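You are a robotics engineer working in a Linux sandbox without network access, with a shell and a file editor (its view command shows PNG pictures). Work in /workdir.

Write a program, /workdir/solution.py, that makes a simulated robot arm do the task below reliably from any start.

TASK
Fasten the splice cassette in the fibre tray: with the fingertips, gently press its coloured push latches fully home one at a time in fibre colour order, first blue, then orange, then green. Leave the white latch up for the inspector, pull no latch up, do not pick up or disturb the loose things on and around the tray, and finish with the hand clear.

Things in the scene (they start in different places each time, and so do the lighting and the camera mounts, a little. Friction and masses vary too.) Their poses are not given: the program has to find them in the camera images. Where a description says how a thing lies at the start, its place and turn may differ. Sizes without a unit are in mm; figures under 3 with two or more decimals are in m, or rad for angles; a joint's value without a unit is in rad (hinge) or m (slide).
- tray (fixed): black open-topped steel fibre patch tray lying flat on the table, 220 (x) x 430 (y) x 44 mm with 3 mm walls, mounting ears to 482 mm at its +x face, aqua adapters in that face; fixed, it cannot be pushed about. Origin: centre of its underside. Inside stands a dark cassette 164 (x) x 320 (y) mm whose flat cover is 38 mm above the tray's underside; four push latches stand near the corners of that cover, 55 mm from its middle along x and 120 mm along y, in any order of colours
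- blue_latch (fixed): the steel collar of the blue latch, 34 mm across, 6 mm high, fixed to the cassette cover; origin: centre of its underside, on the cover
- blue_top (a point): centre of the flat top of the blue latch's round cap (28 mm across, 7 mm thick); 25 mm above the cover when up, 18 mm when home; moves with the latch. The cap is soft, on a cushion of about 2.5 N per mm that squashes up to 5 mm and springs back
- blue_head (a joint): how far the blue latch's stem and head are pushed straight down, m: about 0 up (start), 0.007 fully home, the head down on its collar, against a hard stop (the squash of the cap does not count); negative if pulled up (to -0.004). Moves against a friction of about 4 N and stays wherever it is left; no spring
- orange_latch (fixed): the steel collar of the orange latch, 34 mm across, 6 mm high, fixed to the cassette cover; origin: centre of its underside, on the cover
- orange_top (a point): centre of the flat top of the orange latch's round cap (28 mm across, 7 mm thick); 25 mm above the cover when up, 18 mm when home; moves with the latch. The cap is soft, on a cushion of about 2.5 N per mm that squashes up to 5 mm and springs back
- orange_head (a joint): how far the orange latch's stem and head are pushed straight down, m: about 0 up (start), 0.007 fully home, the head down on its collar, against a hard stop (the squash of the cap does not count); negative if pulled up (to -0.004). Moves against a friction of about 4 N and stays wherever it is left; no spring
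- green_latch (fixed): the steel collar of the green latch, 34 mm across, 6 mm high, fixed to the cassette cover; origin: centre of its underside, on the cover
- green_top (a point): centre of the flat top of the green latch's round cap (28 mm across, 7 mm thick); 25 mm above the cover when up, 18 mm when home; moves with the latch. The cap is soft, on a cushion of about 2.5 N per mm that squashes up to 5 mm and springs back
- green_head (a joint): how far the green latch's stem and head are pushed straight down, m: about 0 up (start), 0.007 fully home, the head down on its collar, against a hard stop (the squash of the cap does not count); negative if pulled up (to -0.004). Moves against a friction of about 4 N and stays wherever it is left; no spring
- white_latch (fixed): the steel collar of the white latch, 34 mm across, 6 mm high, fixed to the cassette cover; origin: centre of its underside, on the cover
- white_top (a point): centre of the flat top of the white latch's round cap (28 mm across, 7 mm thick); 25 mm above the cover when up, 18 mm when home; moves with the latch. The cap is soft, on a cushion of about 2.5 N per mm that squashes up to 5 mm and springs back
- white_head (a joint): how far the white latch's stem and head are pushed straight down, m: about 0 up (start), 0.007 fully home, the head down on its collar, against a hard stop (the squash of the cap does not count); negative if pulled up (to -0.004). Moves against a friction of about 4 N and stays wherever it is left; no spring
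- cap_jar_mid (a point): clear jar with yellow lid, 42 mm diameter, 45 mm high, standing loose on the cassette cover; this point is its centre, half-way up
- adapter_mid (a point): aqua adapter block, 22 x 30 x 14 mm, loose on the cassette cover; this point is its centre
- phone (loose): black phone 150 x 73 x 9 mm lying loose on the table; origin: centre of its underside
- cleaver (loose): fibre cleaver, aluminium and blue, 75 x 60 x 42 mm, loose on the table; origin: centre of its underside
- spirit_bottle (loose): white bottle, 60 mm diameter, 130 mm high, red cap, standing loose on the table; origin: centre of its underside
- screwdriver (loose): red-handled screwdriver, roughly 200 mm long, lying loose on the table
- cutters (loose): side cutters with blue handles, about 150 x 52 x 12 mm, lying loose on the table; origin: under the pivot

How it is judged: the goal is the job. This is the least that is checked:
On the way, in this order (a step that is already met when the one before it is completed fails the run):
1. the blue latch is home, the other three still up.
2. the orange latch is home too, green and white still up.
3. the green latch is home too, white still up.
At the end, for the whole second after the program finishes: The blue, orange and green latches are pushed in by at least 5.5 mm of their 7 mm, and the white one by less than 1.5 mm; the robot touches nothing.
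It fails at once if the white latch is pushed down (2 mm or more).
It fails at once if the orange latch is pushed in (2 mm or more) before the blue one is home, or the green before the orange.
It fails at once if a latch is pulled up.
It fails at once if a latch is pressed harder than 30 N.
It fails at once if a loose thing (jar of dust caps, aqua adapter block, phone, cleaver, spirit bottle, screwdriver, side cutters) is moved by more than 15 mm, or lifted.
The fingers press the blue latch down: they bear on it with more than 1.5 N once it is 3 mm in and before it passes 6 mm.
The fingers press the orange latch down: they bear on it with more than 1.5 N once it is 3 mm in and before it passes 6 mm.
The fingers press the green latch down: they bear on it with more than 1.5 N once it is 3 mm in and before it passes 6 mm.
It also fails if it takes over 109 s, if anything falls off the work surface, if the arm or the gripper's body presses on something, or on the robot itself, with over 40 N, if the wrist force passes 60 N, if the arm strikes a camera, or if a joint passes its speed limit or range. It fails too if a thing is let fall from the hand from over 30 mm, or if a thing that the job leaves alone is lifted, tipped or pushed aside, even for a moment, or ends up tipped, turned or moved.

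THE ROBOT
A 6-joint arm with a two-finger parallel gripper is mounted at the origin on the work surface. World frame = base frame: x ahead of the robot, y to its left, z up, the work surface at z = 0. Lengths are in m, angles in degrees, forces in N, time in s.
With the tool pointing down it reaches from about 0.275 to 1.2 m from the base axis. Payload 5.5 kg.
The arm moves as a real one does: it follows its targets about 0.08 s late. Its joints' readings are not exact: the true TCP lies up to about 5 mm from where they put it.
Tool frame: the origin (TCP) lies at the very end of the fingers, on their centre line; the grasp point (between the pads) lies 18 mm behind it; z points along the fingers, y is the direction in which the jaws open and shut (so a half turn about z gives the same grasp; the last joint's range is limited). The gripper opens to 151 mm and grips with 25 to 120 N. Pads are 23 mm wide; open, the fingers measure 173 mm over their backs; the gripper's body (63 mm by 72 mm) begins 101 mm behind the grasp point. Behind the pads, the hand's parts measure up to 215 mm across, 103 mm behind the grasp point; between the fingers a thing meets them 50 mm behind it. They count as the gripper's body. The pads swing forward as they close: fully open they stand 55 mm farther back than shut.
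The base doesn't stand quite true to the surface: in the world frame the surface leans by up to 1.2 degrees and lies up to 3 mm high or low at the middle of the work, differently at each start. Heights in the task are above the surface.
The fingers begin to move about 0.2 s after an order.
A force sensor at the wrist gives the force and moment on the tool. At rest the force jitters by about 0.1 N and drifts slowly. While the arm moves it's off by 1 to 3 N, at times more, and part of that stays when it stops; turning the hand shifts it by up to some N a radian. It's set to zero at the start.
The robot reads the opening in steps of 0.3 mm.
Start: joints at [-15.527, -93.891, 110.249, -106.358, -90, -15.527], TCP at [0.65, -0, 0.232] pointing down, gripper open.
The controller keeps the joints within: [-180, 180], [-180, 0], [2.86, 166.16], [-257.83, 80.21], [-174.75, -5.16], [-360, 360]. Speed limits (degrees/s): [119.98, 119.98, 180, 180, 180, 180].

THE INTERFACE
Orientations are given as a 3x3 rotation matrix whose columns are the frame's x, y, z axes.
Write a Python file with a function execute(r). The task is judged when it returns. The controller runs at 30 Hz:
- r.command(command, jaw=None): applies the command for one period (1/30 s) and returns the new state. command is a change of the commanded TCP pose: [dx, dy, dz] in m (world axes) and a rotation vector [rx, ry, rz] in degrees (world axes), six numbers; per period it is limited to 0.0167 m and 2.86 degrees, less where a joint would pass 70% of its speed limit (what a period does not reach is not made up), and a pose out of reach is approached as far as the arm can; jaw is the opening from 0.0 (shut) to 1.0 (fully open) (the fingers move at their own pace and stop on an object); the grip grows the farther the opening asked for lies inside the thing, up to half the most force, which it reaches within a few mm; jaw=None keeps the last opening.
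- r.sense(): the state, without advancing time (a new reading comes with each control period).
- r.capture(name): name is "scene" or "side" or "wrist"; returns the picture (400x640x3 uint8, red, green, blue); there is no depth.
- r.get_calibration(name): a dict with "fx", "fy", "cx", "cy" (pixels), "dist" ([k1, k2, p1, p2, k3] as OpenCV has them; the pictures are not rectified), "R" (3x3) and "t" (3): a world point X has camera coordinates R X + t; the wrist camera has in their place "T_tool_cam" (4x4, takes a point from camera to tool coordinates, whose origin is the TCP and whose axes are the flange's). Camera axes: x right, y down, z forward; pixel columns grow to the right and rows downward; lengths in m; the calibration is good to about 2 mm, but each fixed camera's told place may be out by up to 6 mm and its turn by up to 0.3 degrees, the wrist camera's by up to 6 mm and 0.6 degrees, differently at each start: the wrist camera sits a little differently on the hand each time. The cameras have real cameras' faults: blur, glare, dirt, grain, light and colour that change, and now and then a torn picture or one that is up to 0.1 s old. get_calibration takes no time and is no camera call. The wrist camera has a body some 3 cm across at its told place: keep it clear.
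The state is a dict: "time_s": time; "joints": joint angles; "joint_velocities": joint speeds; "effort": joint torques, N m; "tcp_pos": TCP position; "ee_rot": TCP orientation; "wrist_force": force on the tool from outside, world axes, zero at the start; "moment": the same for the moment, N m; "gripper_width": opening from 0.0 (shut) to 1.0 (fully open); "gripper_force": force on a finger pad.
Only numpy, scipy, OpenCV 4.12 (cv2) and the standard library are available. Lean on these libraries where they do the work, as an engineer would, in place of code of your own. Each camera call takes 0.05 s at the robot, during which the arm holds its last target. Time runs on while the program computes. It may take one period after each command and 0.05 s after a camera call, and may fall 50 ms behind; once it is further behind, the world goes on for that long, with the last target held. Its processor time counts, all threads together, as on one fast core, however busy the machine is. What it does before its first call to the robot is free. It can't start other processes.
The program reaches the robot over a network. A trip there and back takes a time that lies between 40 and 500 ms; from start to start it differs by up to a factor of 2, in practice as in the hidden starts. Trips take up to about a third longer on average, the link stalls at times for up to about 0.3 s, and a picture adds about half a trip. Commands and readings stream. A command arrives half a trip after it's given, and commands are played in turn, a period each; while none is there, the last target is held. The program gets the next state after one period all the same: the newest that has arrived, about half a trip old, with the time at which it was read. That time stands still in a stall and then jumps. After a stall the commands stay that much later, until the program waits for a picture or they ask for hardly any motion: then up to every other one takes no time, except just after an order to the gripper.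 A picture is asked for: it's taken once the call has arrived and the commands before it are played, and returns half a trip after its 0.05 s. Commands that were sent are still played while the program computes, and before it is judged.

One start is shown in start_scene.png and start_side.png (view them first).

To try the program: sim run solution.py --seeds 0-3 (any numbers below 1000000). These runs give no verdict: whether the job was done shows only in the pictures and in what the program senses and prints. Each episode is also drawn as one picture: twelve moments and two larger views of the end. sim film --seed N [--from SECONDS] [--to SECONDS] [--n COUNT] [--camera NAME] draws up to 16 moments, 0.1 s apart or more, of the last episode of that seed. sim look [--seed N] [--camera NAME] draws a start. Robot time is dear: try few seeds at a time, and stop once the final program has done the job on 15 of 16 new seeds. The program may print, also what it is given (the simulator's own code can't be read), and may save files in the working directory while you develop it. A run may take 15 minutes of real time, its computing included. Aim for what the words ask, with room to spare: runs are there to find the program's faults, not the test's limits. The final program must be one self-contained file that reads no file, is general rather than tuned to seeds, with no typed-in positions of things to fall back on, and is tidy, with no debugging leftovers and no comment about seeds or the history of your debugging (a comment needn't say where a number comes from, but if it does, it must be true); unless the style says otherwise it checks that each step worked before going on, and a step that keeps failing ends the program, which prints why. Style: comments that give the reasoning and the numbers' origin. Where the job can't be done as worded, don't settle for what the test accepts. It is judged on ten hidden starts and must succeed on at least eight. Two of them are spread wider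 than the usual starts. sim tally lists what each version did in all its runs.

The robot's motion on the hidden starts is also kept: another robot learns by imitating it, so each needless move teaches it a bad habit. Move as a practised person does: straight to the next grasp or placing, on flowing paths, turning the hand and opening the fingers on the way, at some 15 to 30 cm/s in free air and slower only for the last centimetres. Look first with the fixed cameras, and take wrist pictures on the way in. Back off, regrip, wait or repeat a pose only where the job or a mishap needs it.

View /workdir/start_scene.png

View /workdir/start_side.png

```bash
cd /workdir; ls -la; sim --help; sim run --help; sim look --help; sim film --help; nproc; python -V
```

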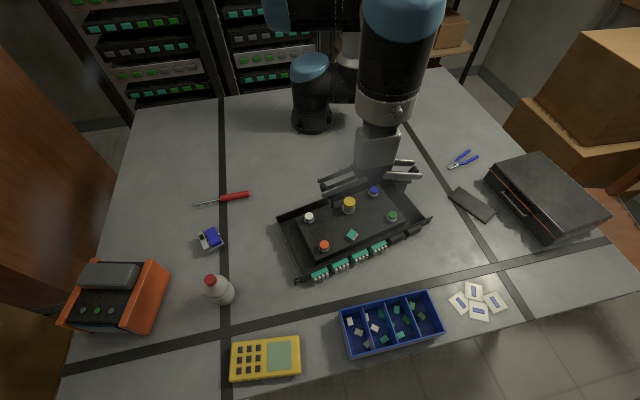

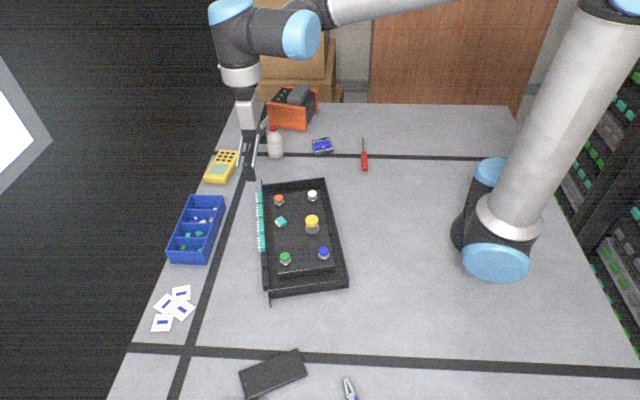

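```text
total 760
drwxr-xr-x  3 agent agent   4096 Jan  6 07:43 .
drwxr-xr-x 23 root  root    4096 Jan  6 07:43 ..
drwxr-xr-x  2 agent agent   4096 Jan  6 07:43 pics
-rw-r--r--  1 agent agent 335286 Jan  1  1970 start_scene.png
-rw-r--r--  1 agent agent 428873 Jan  1  1970 start_side.png
usage: sim [-h] {run,look,film,tally} ...

positional arguments:
  {run,look,film,tally}

options:
  -h, --help            show this help message and exit
usage: sim run [-h] [--seeds SEEDS] [--film] program

positional arguments:
  program

options:
  -h, --help     show this help message and exit
  --seeds SEEDS
  --film
usage: sim look [-h] [--seed SEED] [--camera CAMERA]

options:
  -h, --help       show this help message and exit
  --seed SEED
  --camera CAMERA
usage: sim film [-h] [--seed SEED] [--from START] [--to STOP] [--n N]
                [--camera CAMERA]

options:
  -h, --help       show this help message and exit
  --seed SEED
  --from START
  --to STOP
  --n N
  --camera CAMERA
4
Python 3.13.15
```

```bash
cd /workdir; for s in 0 1 2 3 4 5; do for c in scene side wrist; do sim look --seed $s --camera $c; done; done; ls pics; sim tally; python -c "import matplotlib" ; python -c "import cv2,scipy;print(cv2.__version__,scipy.__version__)"
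```

```text
picture: /workdir/pics/look_1.png
picture: /workdir/pics/look_2.png
picture: /workdir/pics/look_3.png
picture: /workdir/pics/look_4.png
picture: /workdir/pics/look_5.png
picture: /workdir/pics/look_6.png
picture: /workdir/pics/look_7.png
picture: /workdir/pics/look_8.png
picture: /workdir/pics/look_9.png
picture: /workdir/pics/look_10.png
picture: /workdir/pics/look_11.png
picture: /workdir/pics/look_12.png
picture: /workdir/pics/look_13.png
picture: /workdir/pics/look_14.png
picture: /workdir/pics/look_15.png
picture: /workdir/pics/look_16.png
picture: /workdir/pics/look_17.png
picture: /workdir/pics/look_18.png
look_1.png
look_10.png
look_11.png
look_12.png
look_13.png
look_14.png
look_15.png
look_16.png
look_17.png
look_18.png
look_2.png
look_3.png
look_4.png
look_5.png
look_6.png
look_7.png
look_8.png
look_9.png
no runs yet
4.12.0 1.16.1
Traceback (most recent call last):
  File "<string>", line 1, in <module>
    import matplotlib
ModuleNotFoundError: No module named 'matplotlib'
```

```bash
cd /workdir; python -c "
import cv2,numpy as np
for k in range(2):
    rows=[np.hstack([cv2.imread(f'pics/look_{k*9+i*3+j+1}.png') for j in range(3)]) for i in range(3)]
    cv2.imwrite(f'/tmp/m{k}.png',np.vstack(rows))
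"
```

View /tmp/m0.png

View /tmp/m1.png

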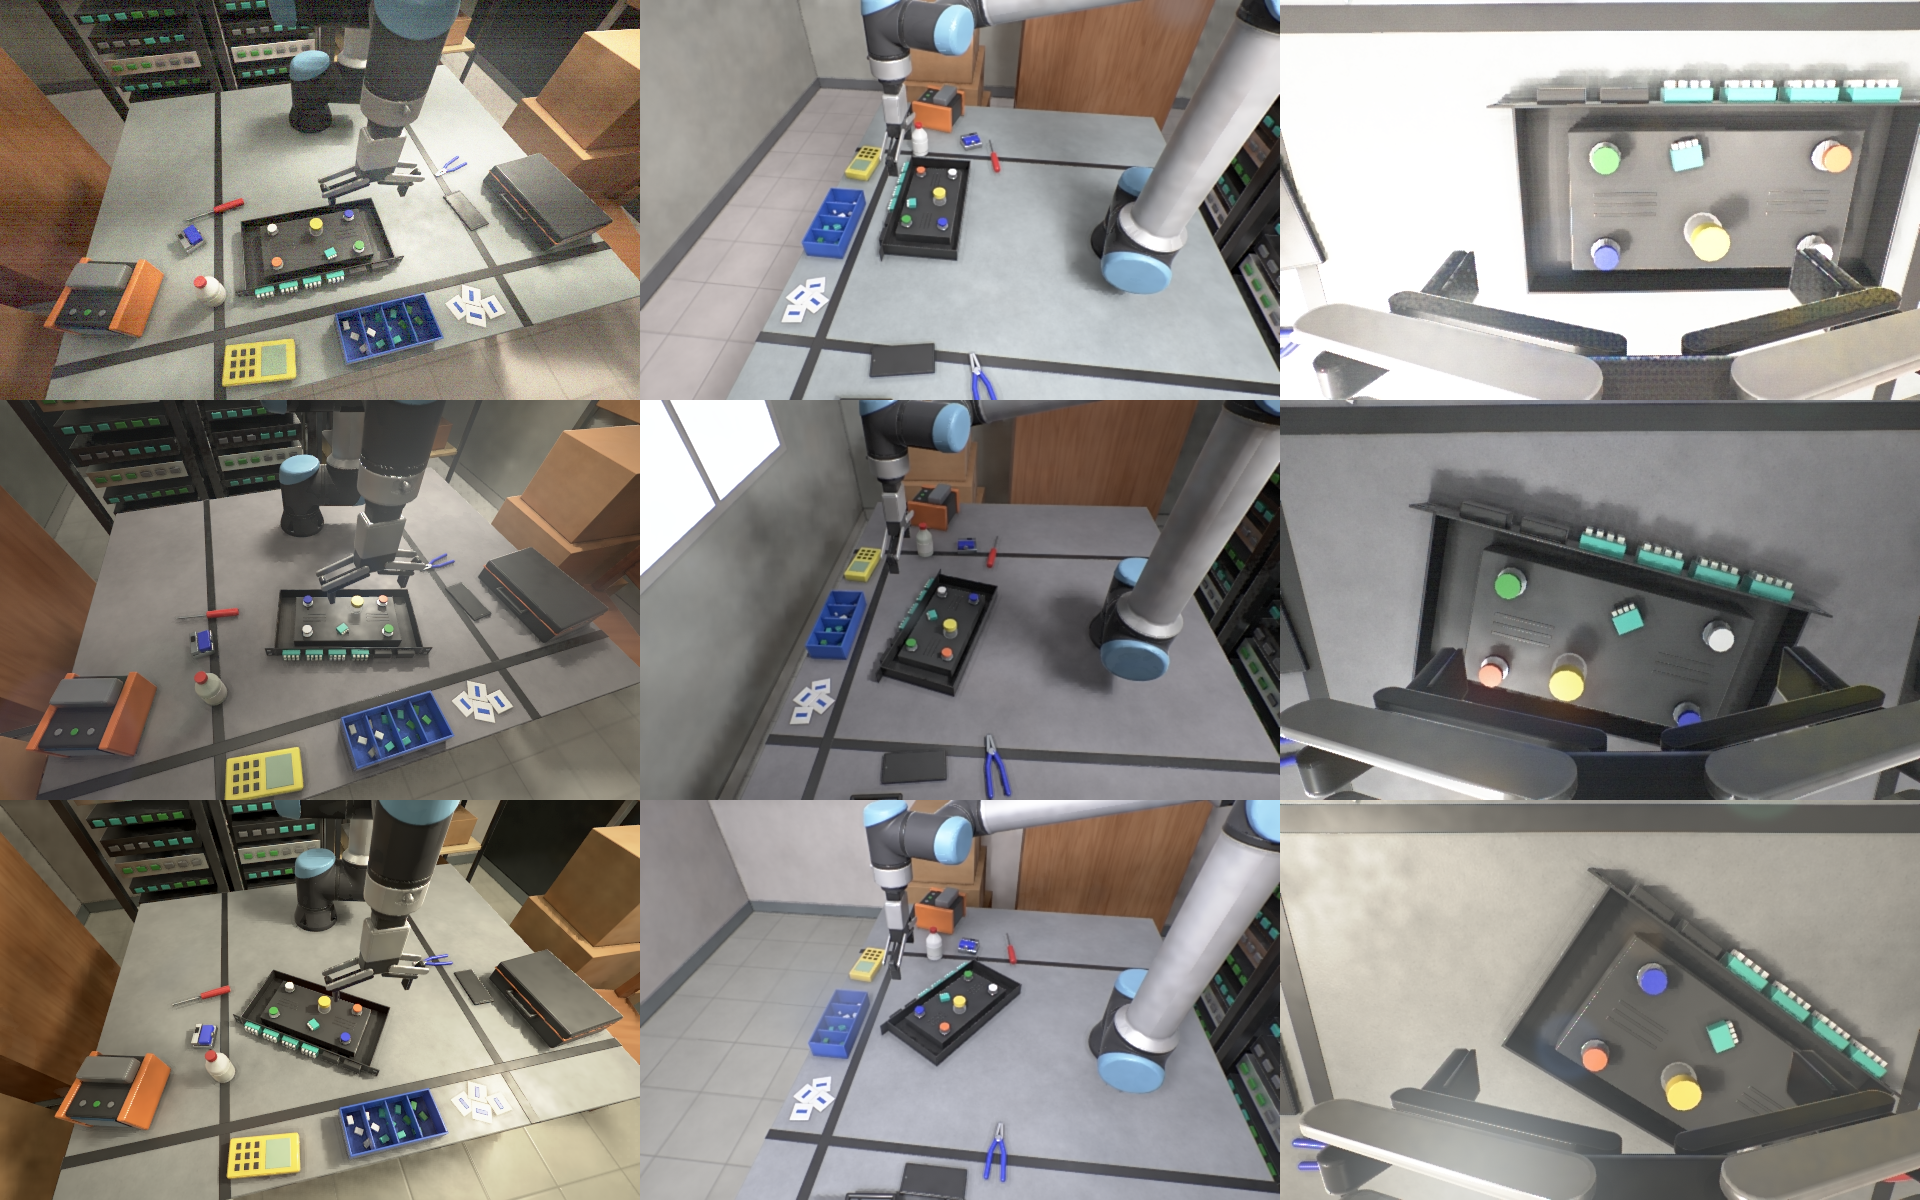

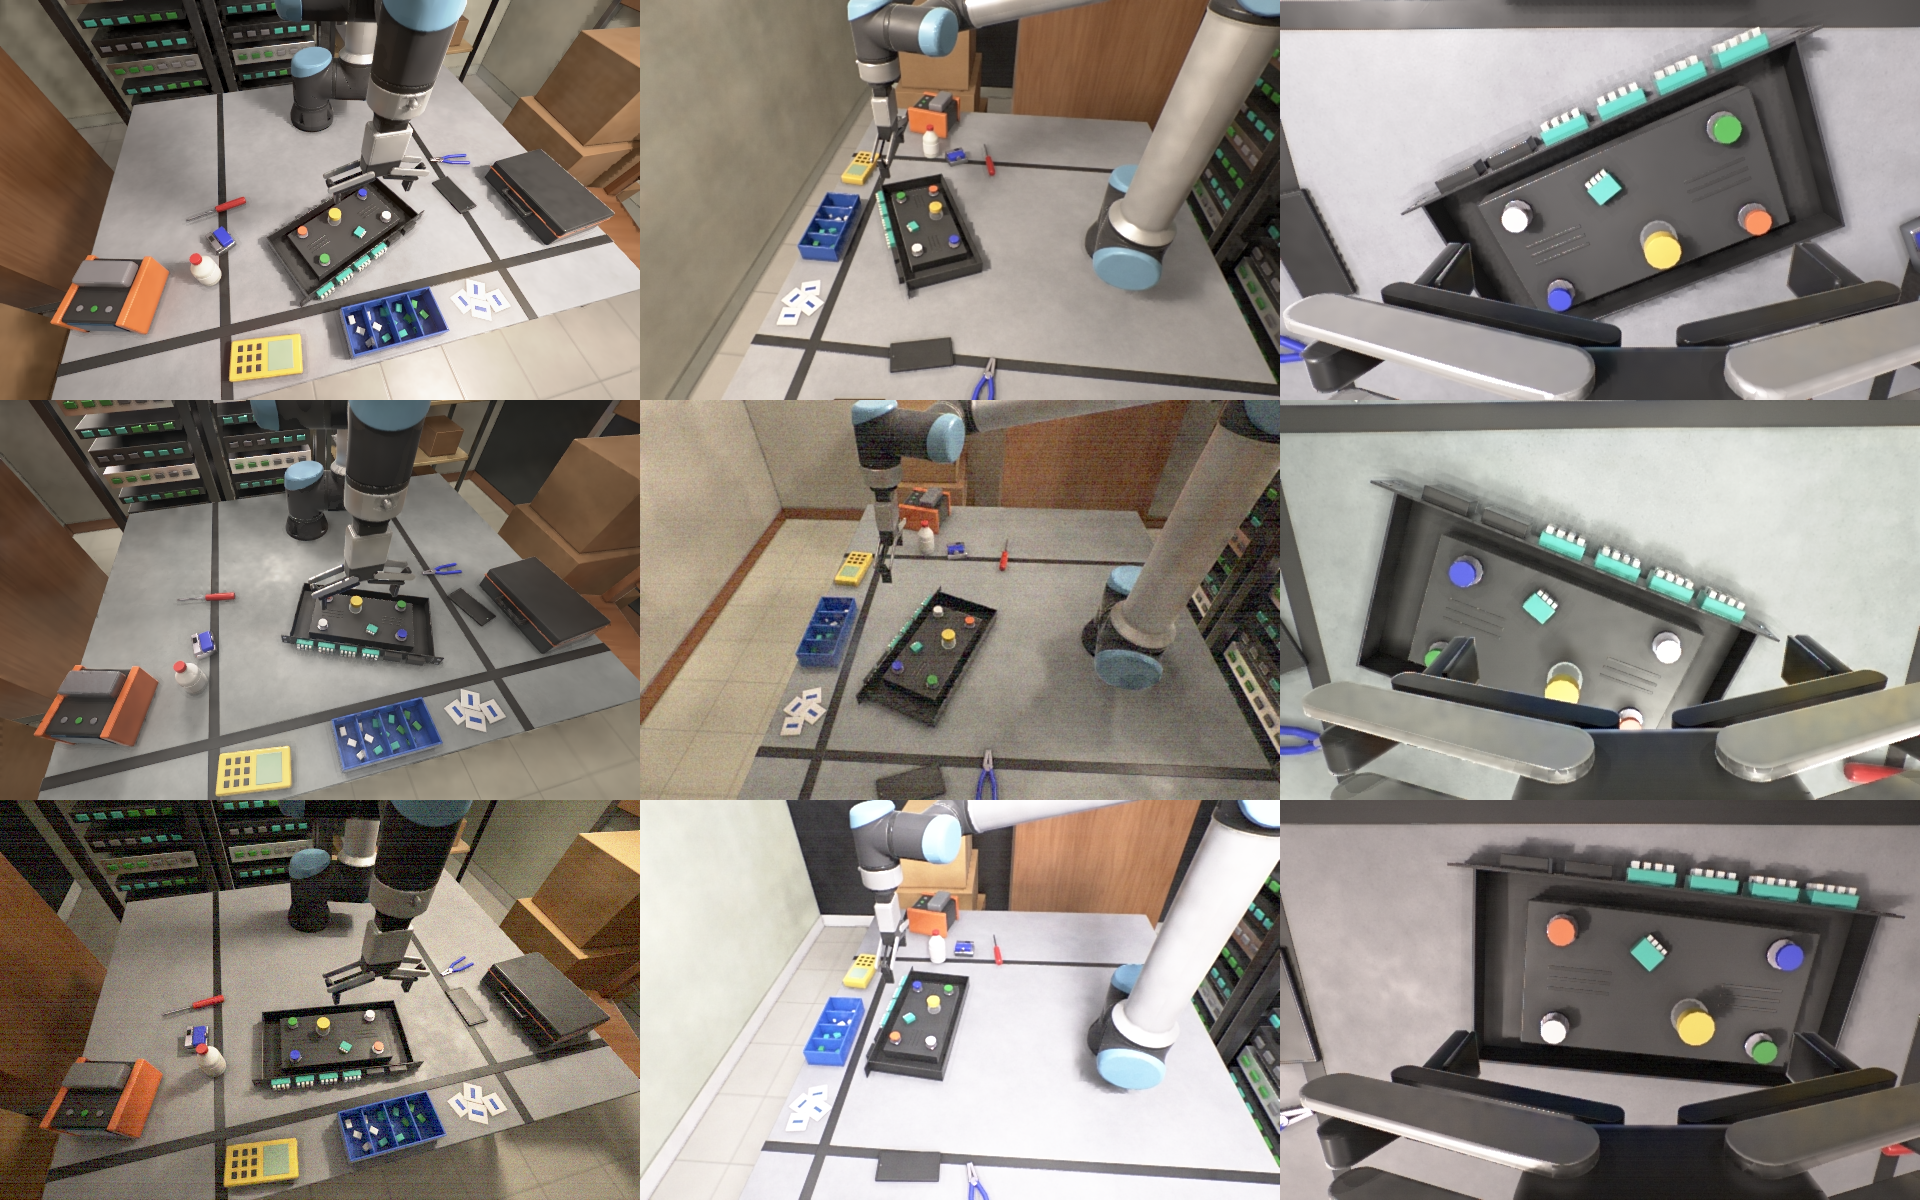

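```bash
cd /workdir; mkdir -p dev data; cat > dev/probe.py <<'E'
import numpy as np, pickle, time, os
def execute(r):
    d={'cal':{n:r.get_calibration(n) for n in ('scene','side','wrist')},'img':[]}
    print(r.sense())
    for n in ('scene','side','wrist'):
        im=r.capture(n); s=r.sense(); d['img'].append((n,im,s)); print(n,s['time_s'])
    log=[]
    for i in range(60):
        s=r.command([0]*6,jaw=0.0); log.append((round(s['time_s'],2),round(s['gripper_width'],2),round(s['gripper_force'],1),np.round(s['wrist_force'][2],1)))
    print(log[::4])
    for n in ('wrist','side','scene'):
        im=r.capture(n); s=r.sense(); d['img'].append((n,im,s)); print(n,s['time_s'])
    k=len(os.listdir('/workdir/data'))
    pickle.dump(d,open(f'/workdir/data/probe{k}.pkl','wb'))
    print(k,d['cal'])
E
sim run dev/probe.py --seeds 0-2; ls data
```

```text
seed 0: ran (7.15 s)
  peaks (forces smoothed over 0.04 s; joint_speed as a share of its limit): {'wrist_N': 0.23, 'joint_speed': 0.0}
  printed:
    {'time_s': 0.0, 'joints': array([ -15.52721353,  -93.89061556,  110.24866012, -106.35814136,
            -90.00013494,  -15.52733284]), 'joint_velocities': array([ 0.05067889, -0.02832944, -0.10524112, -0.02270775, -0.11874648,
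            0.01083131]), 'effort': array([-5.46019796e-01, -4.02054418e+01, -4.73141696e+01, -4.55804291e+00,
           -2.15118268e-02,  1.57059096e-03]), 'tcp_pos': array([ 6.50014938e-01, -7.64343698e-06,  2.32009667e-01]), 'ee_rot': array([[ 1.00000000e+00,  2.08229138e-06,  9.97386369e-07],
           [ 2.08229410e-06, -1.00000000e+00, -2.72143716e-06],
           [ 9.97380702e-07,  2.72143924e-06, -1.00000000e+00]]), 'wrist_force': array([0., 0., 0.]), 'moment': array([-3.32794513e-05, -4.68252512e-04,  2.83250814e-04]), 'gripper_force': 0.0, 'gripper_width': 0.9995888594164458}
    scene 0.4333
    side 1.075
    wrist 1.7083
    [(1.74, 1.0, 0.0, np.float64(0.2)), (1.88, 1.0, 0.0, np.float64(0.0)), (2.01, 1.0, 0.0, np.float64(0.1)), (2.14, 1.0, 0.0, np.float64(0.1)), (2.27, 1.0, 0.0, np.float64(-0.1)), (2.41, 0.93, 0.0, np.float64(-0.2)), (2.53, 0.82, 0.0, np.float64(0.0)), (2.67, 0.64, 0.0, np.float64(-0.1)), (2.8, 0.49, 0.0, np.float64(-0.3)), (2.94, 0.34, 0.0, np.float64(-0.2)), (3.07, 0.21, 0.0, np.float64(-0.1)), (3.21, 0.06, 0.0, np.float64(-0.3)), (3.33, 0.0, 0.0, np.float64(-0.1)), (3.48, 0.0, 0.0, np.float64(-0.0)), (3.61, 0.0, 0.0, np.float64(-0.1))]
    wrist 4.3667
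    side 5.0167
    scene 5.6583
    1 {'scene': {'fx': 273.29629629629625, 'fy': 273.29629629629625, 'cx': 319.5, 'cy': 199.5, 'dist': array([-0.0058,  0.0002,  0.    ,  0.    ,  0.    ]), 'R': array([[ 0.21805923,  0.97581551,  0.0153054 ],
           [ 0.79526558, -0.16857886, -0.58235198],
           [-0.56568793,  0.13915908, -0.81279266]]), 't': array([-0.0425206 , -0.34786786,  1.21598036])}, 'side': {'fx': 390.29, 'fy': 389.74, 'cx': 325.39, 'cy': 200.27, 'dist': array([-0.05142,  0.05872, -0.00047,  0.00085, -0.01933]), 'R': array([[-0.99490993, -0.09962813,  0.01511544],
           [-0.07950945,  0.68398073, -0.72515419],
           [ 0.06190709, -0.72266492, -0.6884206 ]]), 't': array([0.47362062, 0.13895494, 1.18201109])}, 'wrist': {'fx': 392.17, 'fy': 391.62, 'cx': 323.92, 'cy': 203.78, 'dist': array([-5.228e-02,  5.812e-02, -8.000e-05,  1.440e-03, -1.937e-02]), 'T_tool_cam': array([[ 4.92886245e-04, -9.45622752e-01, -3.25265074e-01,
             8.79032807e-02],
           [ 9.99998259e-01,  1.05147643e-03, -1.54155699e-03,
            -1.21878215e-02],
           [ 1.79973992e-03, -3.25263748e-01,  9.45621624e-01,
            -2.23029129e-01],
           [ 0.00000000e+00,  0.00000000e+00,  0.00000000e+00,
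             1.00000000e+00]])}}
seed 1: ran (7.34 s)
  peaks (forces smoothed over 0.04 s; joint_speed as a share of its limit): {'wrist_N': 0.25, 'joint_speed': 0.0}
  printed:
    {'time_s': 0.0, 'joints': array([ -15.52714908,  -93.89054197,  110.24853528, -106.35820672,
            -90.00011732,  -15.52710395]), 'joint_velocities': array([-0.00956142,  0.02102618, -0.01347052, -0.07858169,  0.20029876,
            0.08161536]), 'effort': array([-3.16721264e-01, -3.91742161e+01, -4.75007030e+01, -4.59556632e+00,
            3.28692585e-02,  3.51275388e-03]), 'tcp_pos': array([ 6.50016650e-01, -7.26032864e-06,  2.32010454e-01]), 'ee_rot': array([[ 1.00000000e+00, -7.87587848e-07,  3.04056823e-06],
           [-7.87578818e-07, -1.00000000e+00, -2.96986907e-06],
           [ 3.04057057e-06,  2.96986667e-06, -1.00000000e+00]]), 'wrist_force': array([0., 0., 0.]), 'moment': array([0.00542731, 0.003618  , 0.00204507]), 'gripper_force': 0.0, 'gripper_width': 0.9995888594164458}
    scene 0.475
    side 1.1417
    wrist 1.8083
    [(1.82, 1.0, 0.0, np.float64(-0.1)), (1.97, 1.0, 0.0, np.float64(0.0)), (2.1, 1.0, 0.0, np.float64(0.3)), (2.24, 1.0, 0.0, np.float64(0.1)), (2.38, 1.0, 0.0, np.float64(-0.1)), (2.5, 0.95, 0.0, np.float64(0.1)), (2.64, 0.82, 0.0, np.float64(0.0)), (2.77, 0.67, 0.0, np.float64(-0.0)), (2.91, 0.5, 0.0, np.float64(-0.2)), (3.04, 0.36, 0.0, np.float64(-0.3)), (3.17, 0.22, 0.0, np.float64(-0.1)), (3.3, 0.08, 0.0, np.float64(0.0)), (3.42, 0.0, 0.0, np.float64(0.0)), (3.57, 0.0, 0.0, np.float64(-0.2)), (3.7, 0.0, 0.0, np.float64(-0.0))]
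    wrist 4.4833
    side 5.1583
    scene 5.8417
    2 {'scene': {'fx': 273.29629629629625, 'fy': 273.29629629629625, 'cx': 319.5, 'cy': 199.5, 'dist': array([-0.0058,  0.0002,  0.    ,  0.    ,  0.    ]), 'R': array([[ 2.70493923e-01,  9.62721612e-01, -3.68241835e-04],
           [ 7.57186216e-01, -2.12981258e-01, -6.17501431e-01],
           [-5.94560402e-01,  1.66751557e-01, -7.86569671e-01]]), 't': array([-0.07426575, -0.33460745,  1.20353586])}, 'side': {'fx': 390.29, 'fy': 389.74, 'cx': 325.39, 'cy': 200.27, 'dist': array([-0.05142,  0.05872, -0.00047,  0.00085, -0.01933]), 'R': array([[-0.99776997, -0.06673858,  0.00102224],
           [-0.04642848,  0.68295968, -0.72897906],
           [ 0.04795288, -0.72740088, -0.68453524]]), 't': array([0.47671534, 0.11493972, 1.20805065])}, 'wrist': {'fx': 392.17, 'fy': 391.62, 'cx': 323.92, 'cy': 203.78, 'dist': array([-5.228e-02,  5.812e-02, -8.000e-05,  1.440e-03, -1.937e-02]), 'T_tool_cam': array([[ 4.92886245e-04, -9.45622752e-01, -3.25265074e-01,
             8.79031561e-02],
           [ 9.99998259e-01,  1.05147643e-03, -1.54155699e-03,
            -1.21888621e-02],
           [ 1.79973992e-03, -3.25263748e-01,  9.45621624e-01,
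            -2.23026238e-01],
           [ 0.00000000e+00,  0.00000000e+00,  0.00000000e+00,
             1.00000000e+00]])}}
seed 2: ran (7.11 s)
  peaks (forces smoothed over 0.04 s; joint_speed as a share of its limit): {'wrist_N': 0.22, 'joint_speed': 0.0}
  printed:
    {'time_s': 0.0, 'joints': array([ -15.52703116,  -93.89053778,  110.24858766, -106.35813822,
            -90.00020217,  -15.52705034]), 'joint_velocities': array([-0.0267131 , -0.04264345,  0.10866729, -0.00565859,  0.11041364,
           -0.09076725]), 'effort': array([-5.93350179e-01, -4.04626030e+01, -4.72663981e+01, -4.54846917e+00,
           -3.29719697e-02, -2.76686660e-03]), 'tcp_pos': array([ 6.50015541e-01, -6.22886343e-06,  2.32009655e-01]), 'ee_rot': array([[ 1.00000000e+00,  3.34767683e-07,  5.41074407e-07],
           [ 3.34769745e-07, -1.00000000e+00, -3.81243532e-06],
           [ 5.41073130e-07,  3.81243550e-06, -1.00000000e+00]]), 'wrist_force': array([0., 0., 0.]), 'moment': array([-8.33154103e-05,  7.88469987e-04,  5.94580054e-04]), 'gripper_force': 0.0, 'gripper_width': 0.9995888594164458}
    scene 0.4333
    side 1.0667
    wrist 1.6917
    [(1.73, 1.0, 0.0, np.float64(0.1)), (1.86, 1.0, 0.0, np.float64(0.0)), (1.98, 1.0, 0.0, np.float64(0.2)), (2.12, 1.0, 0.0, np.float64(0.2)), (2.26, 1.0, 0.0, np.float64(0.0)), (2.38, 0.93, 0.0, np.float64(-0.0)), (2.52, 0.81, 0.0, np.float64(-0.1)), (2.66, 0.63, 0.0, np.float64(-0.1)), (2.79, 0.47, 0.0, np.float64(-0.2)), (2.92, 0.33, 0.0, np.float64(-0.0)), (3.06, 0.19, 0.0, np.float64(0.1)), (3.19, 0.05, 0.0, np.float64(0.1)), (3.32, 0.0, 0.0, np.float64(0.2)), (3.46, 0.0, 0.0, np.float64(0.1)), (3.59, 0.0, 0.0, np.float64(0.0))]
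    wrist 4.3333
    side 4.9583
    scene 5.6167
    0 {'scene': {'fx': 273.29629629629625, 'fy': 273.29629629629625, 'cx': 319.5, 'cy': 199.5, 'dist': array([-0.0058,  0.0002,  0.    ,  0.    ,  0.    ]), 'R': array([[ 2.02028064e-01,  9.79379364e-01,  8.50686884e-04],
           [ 7.94002810e-01, -1.63279639e-01, -5.85576039e-01],
           [-5.73362189e-01,  1.18978241e-01, -8.10617036e-01]]), 't': array([-0.02354586, -0.36444069,  1.21280543])}, 'side': {'fx': 390.29, 'fy': 389.74, 'cx': 325.39, 'cy': 200.27, 'dist': array([-0.05142,  0.05872, -0.00047,  0.00085, -0.01933]), 'R': array([[-0.99460349, -0.10373858, -0.00148694],
           [-0.07112526,  0.69221422, -0.71817872],
           [ 0.07553212, -0.7141973 , -0.69585711]]), 't': array([0.48615698, 0.1382229 , 1.21305166])}, 'wrist': {'fx': 392.17, 'fy': 391.62, 'cx': 323.92, 'cy': 203.78, 'dist': array([-5.228e-02,  5.812e-02, -8.000e-05,  1.440e-03, -1.937e-02]), 'T_tool_cam': array([[ 4.92886245e-04, -9.45622752e-01, -3.25265074e-01,
             8.79059637e-02],
           [ 9.99998259e-01,  1.05147643e-03, -1.54155699e-03,
            -1.21911916e-02],
           [ 1.79973992e-03, -3.25263748e-01,  9.45621624e-01,
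            -2.23022157e-01],
           [ 0.00000000e+00,  0.00000000e+00,  0.00000000e+00,
             1.00000000e+00]])}}
seed 0 drawn, picture: /workdir/pics/film_3_0.png
seed 1 drawn, picture: /workdir/pics/film_3_1.png
seed 2 drawn, picture: /workdir/pics/film_3_2.png
3 run
probe0.pkl
probe1.pkl
probe2.pkl
```

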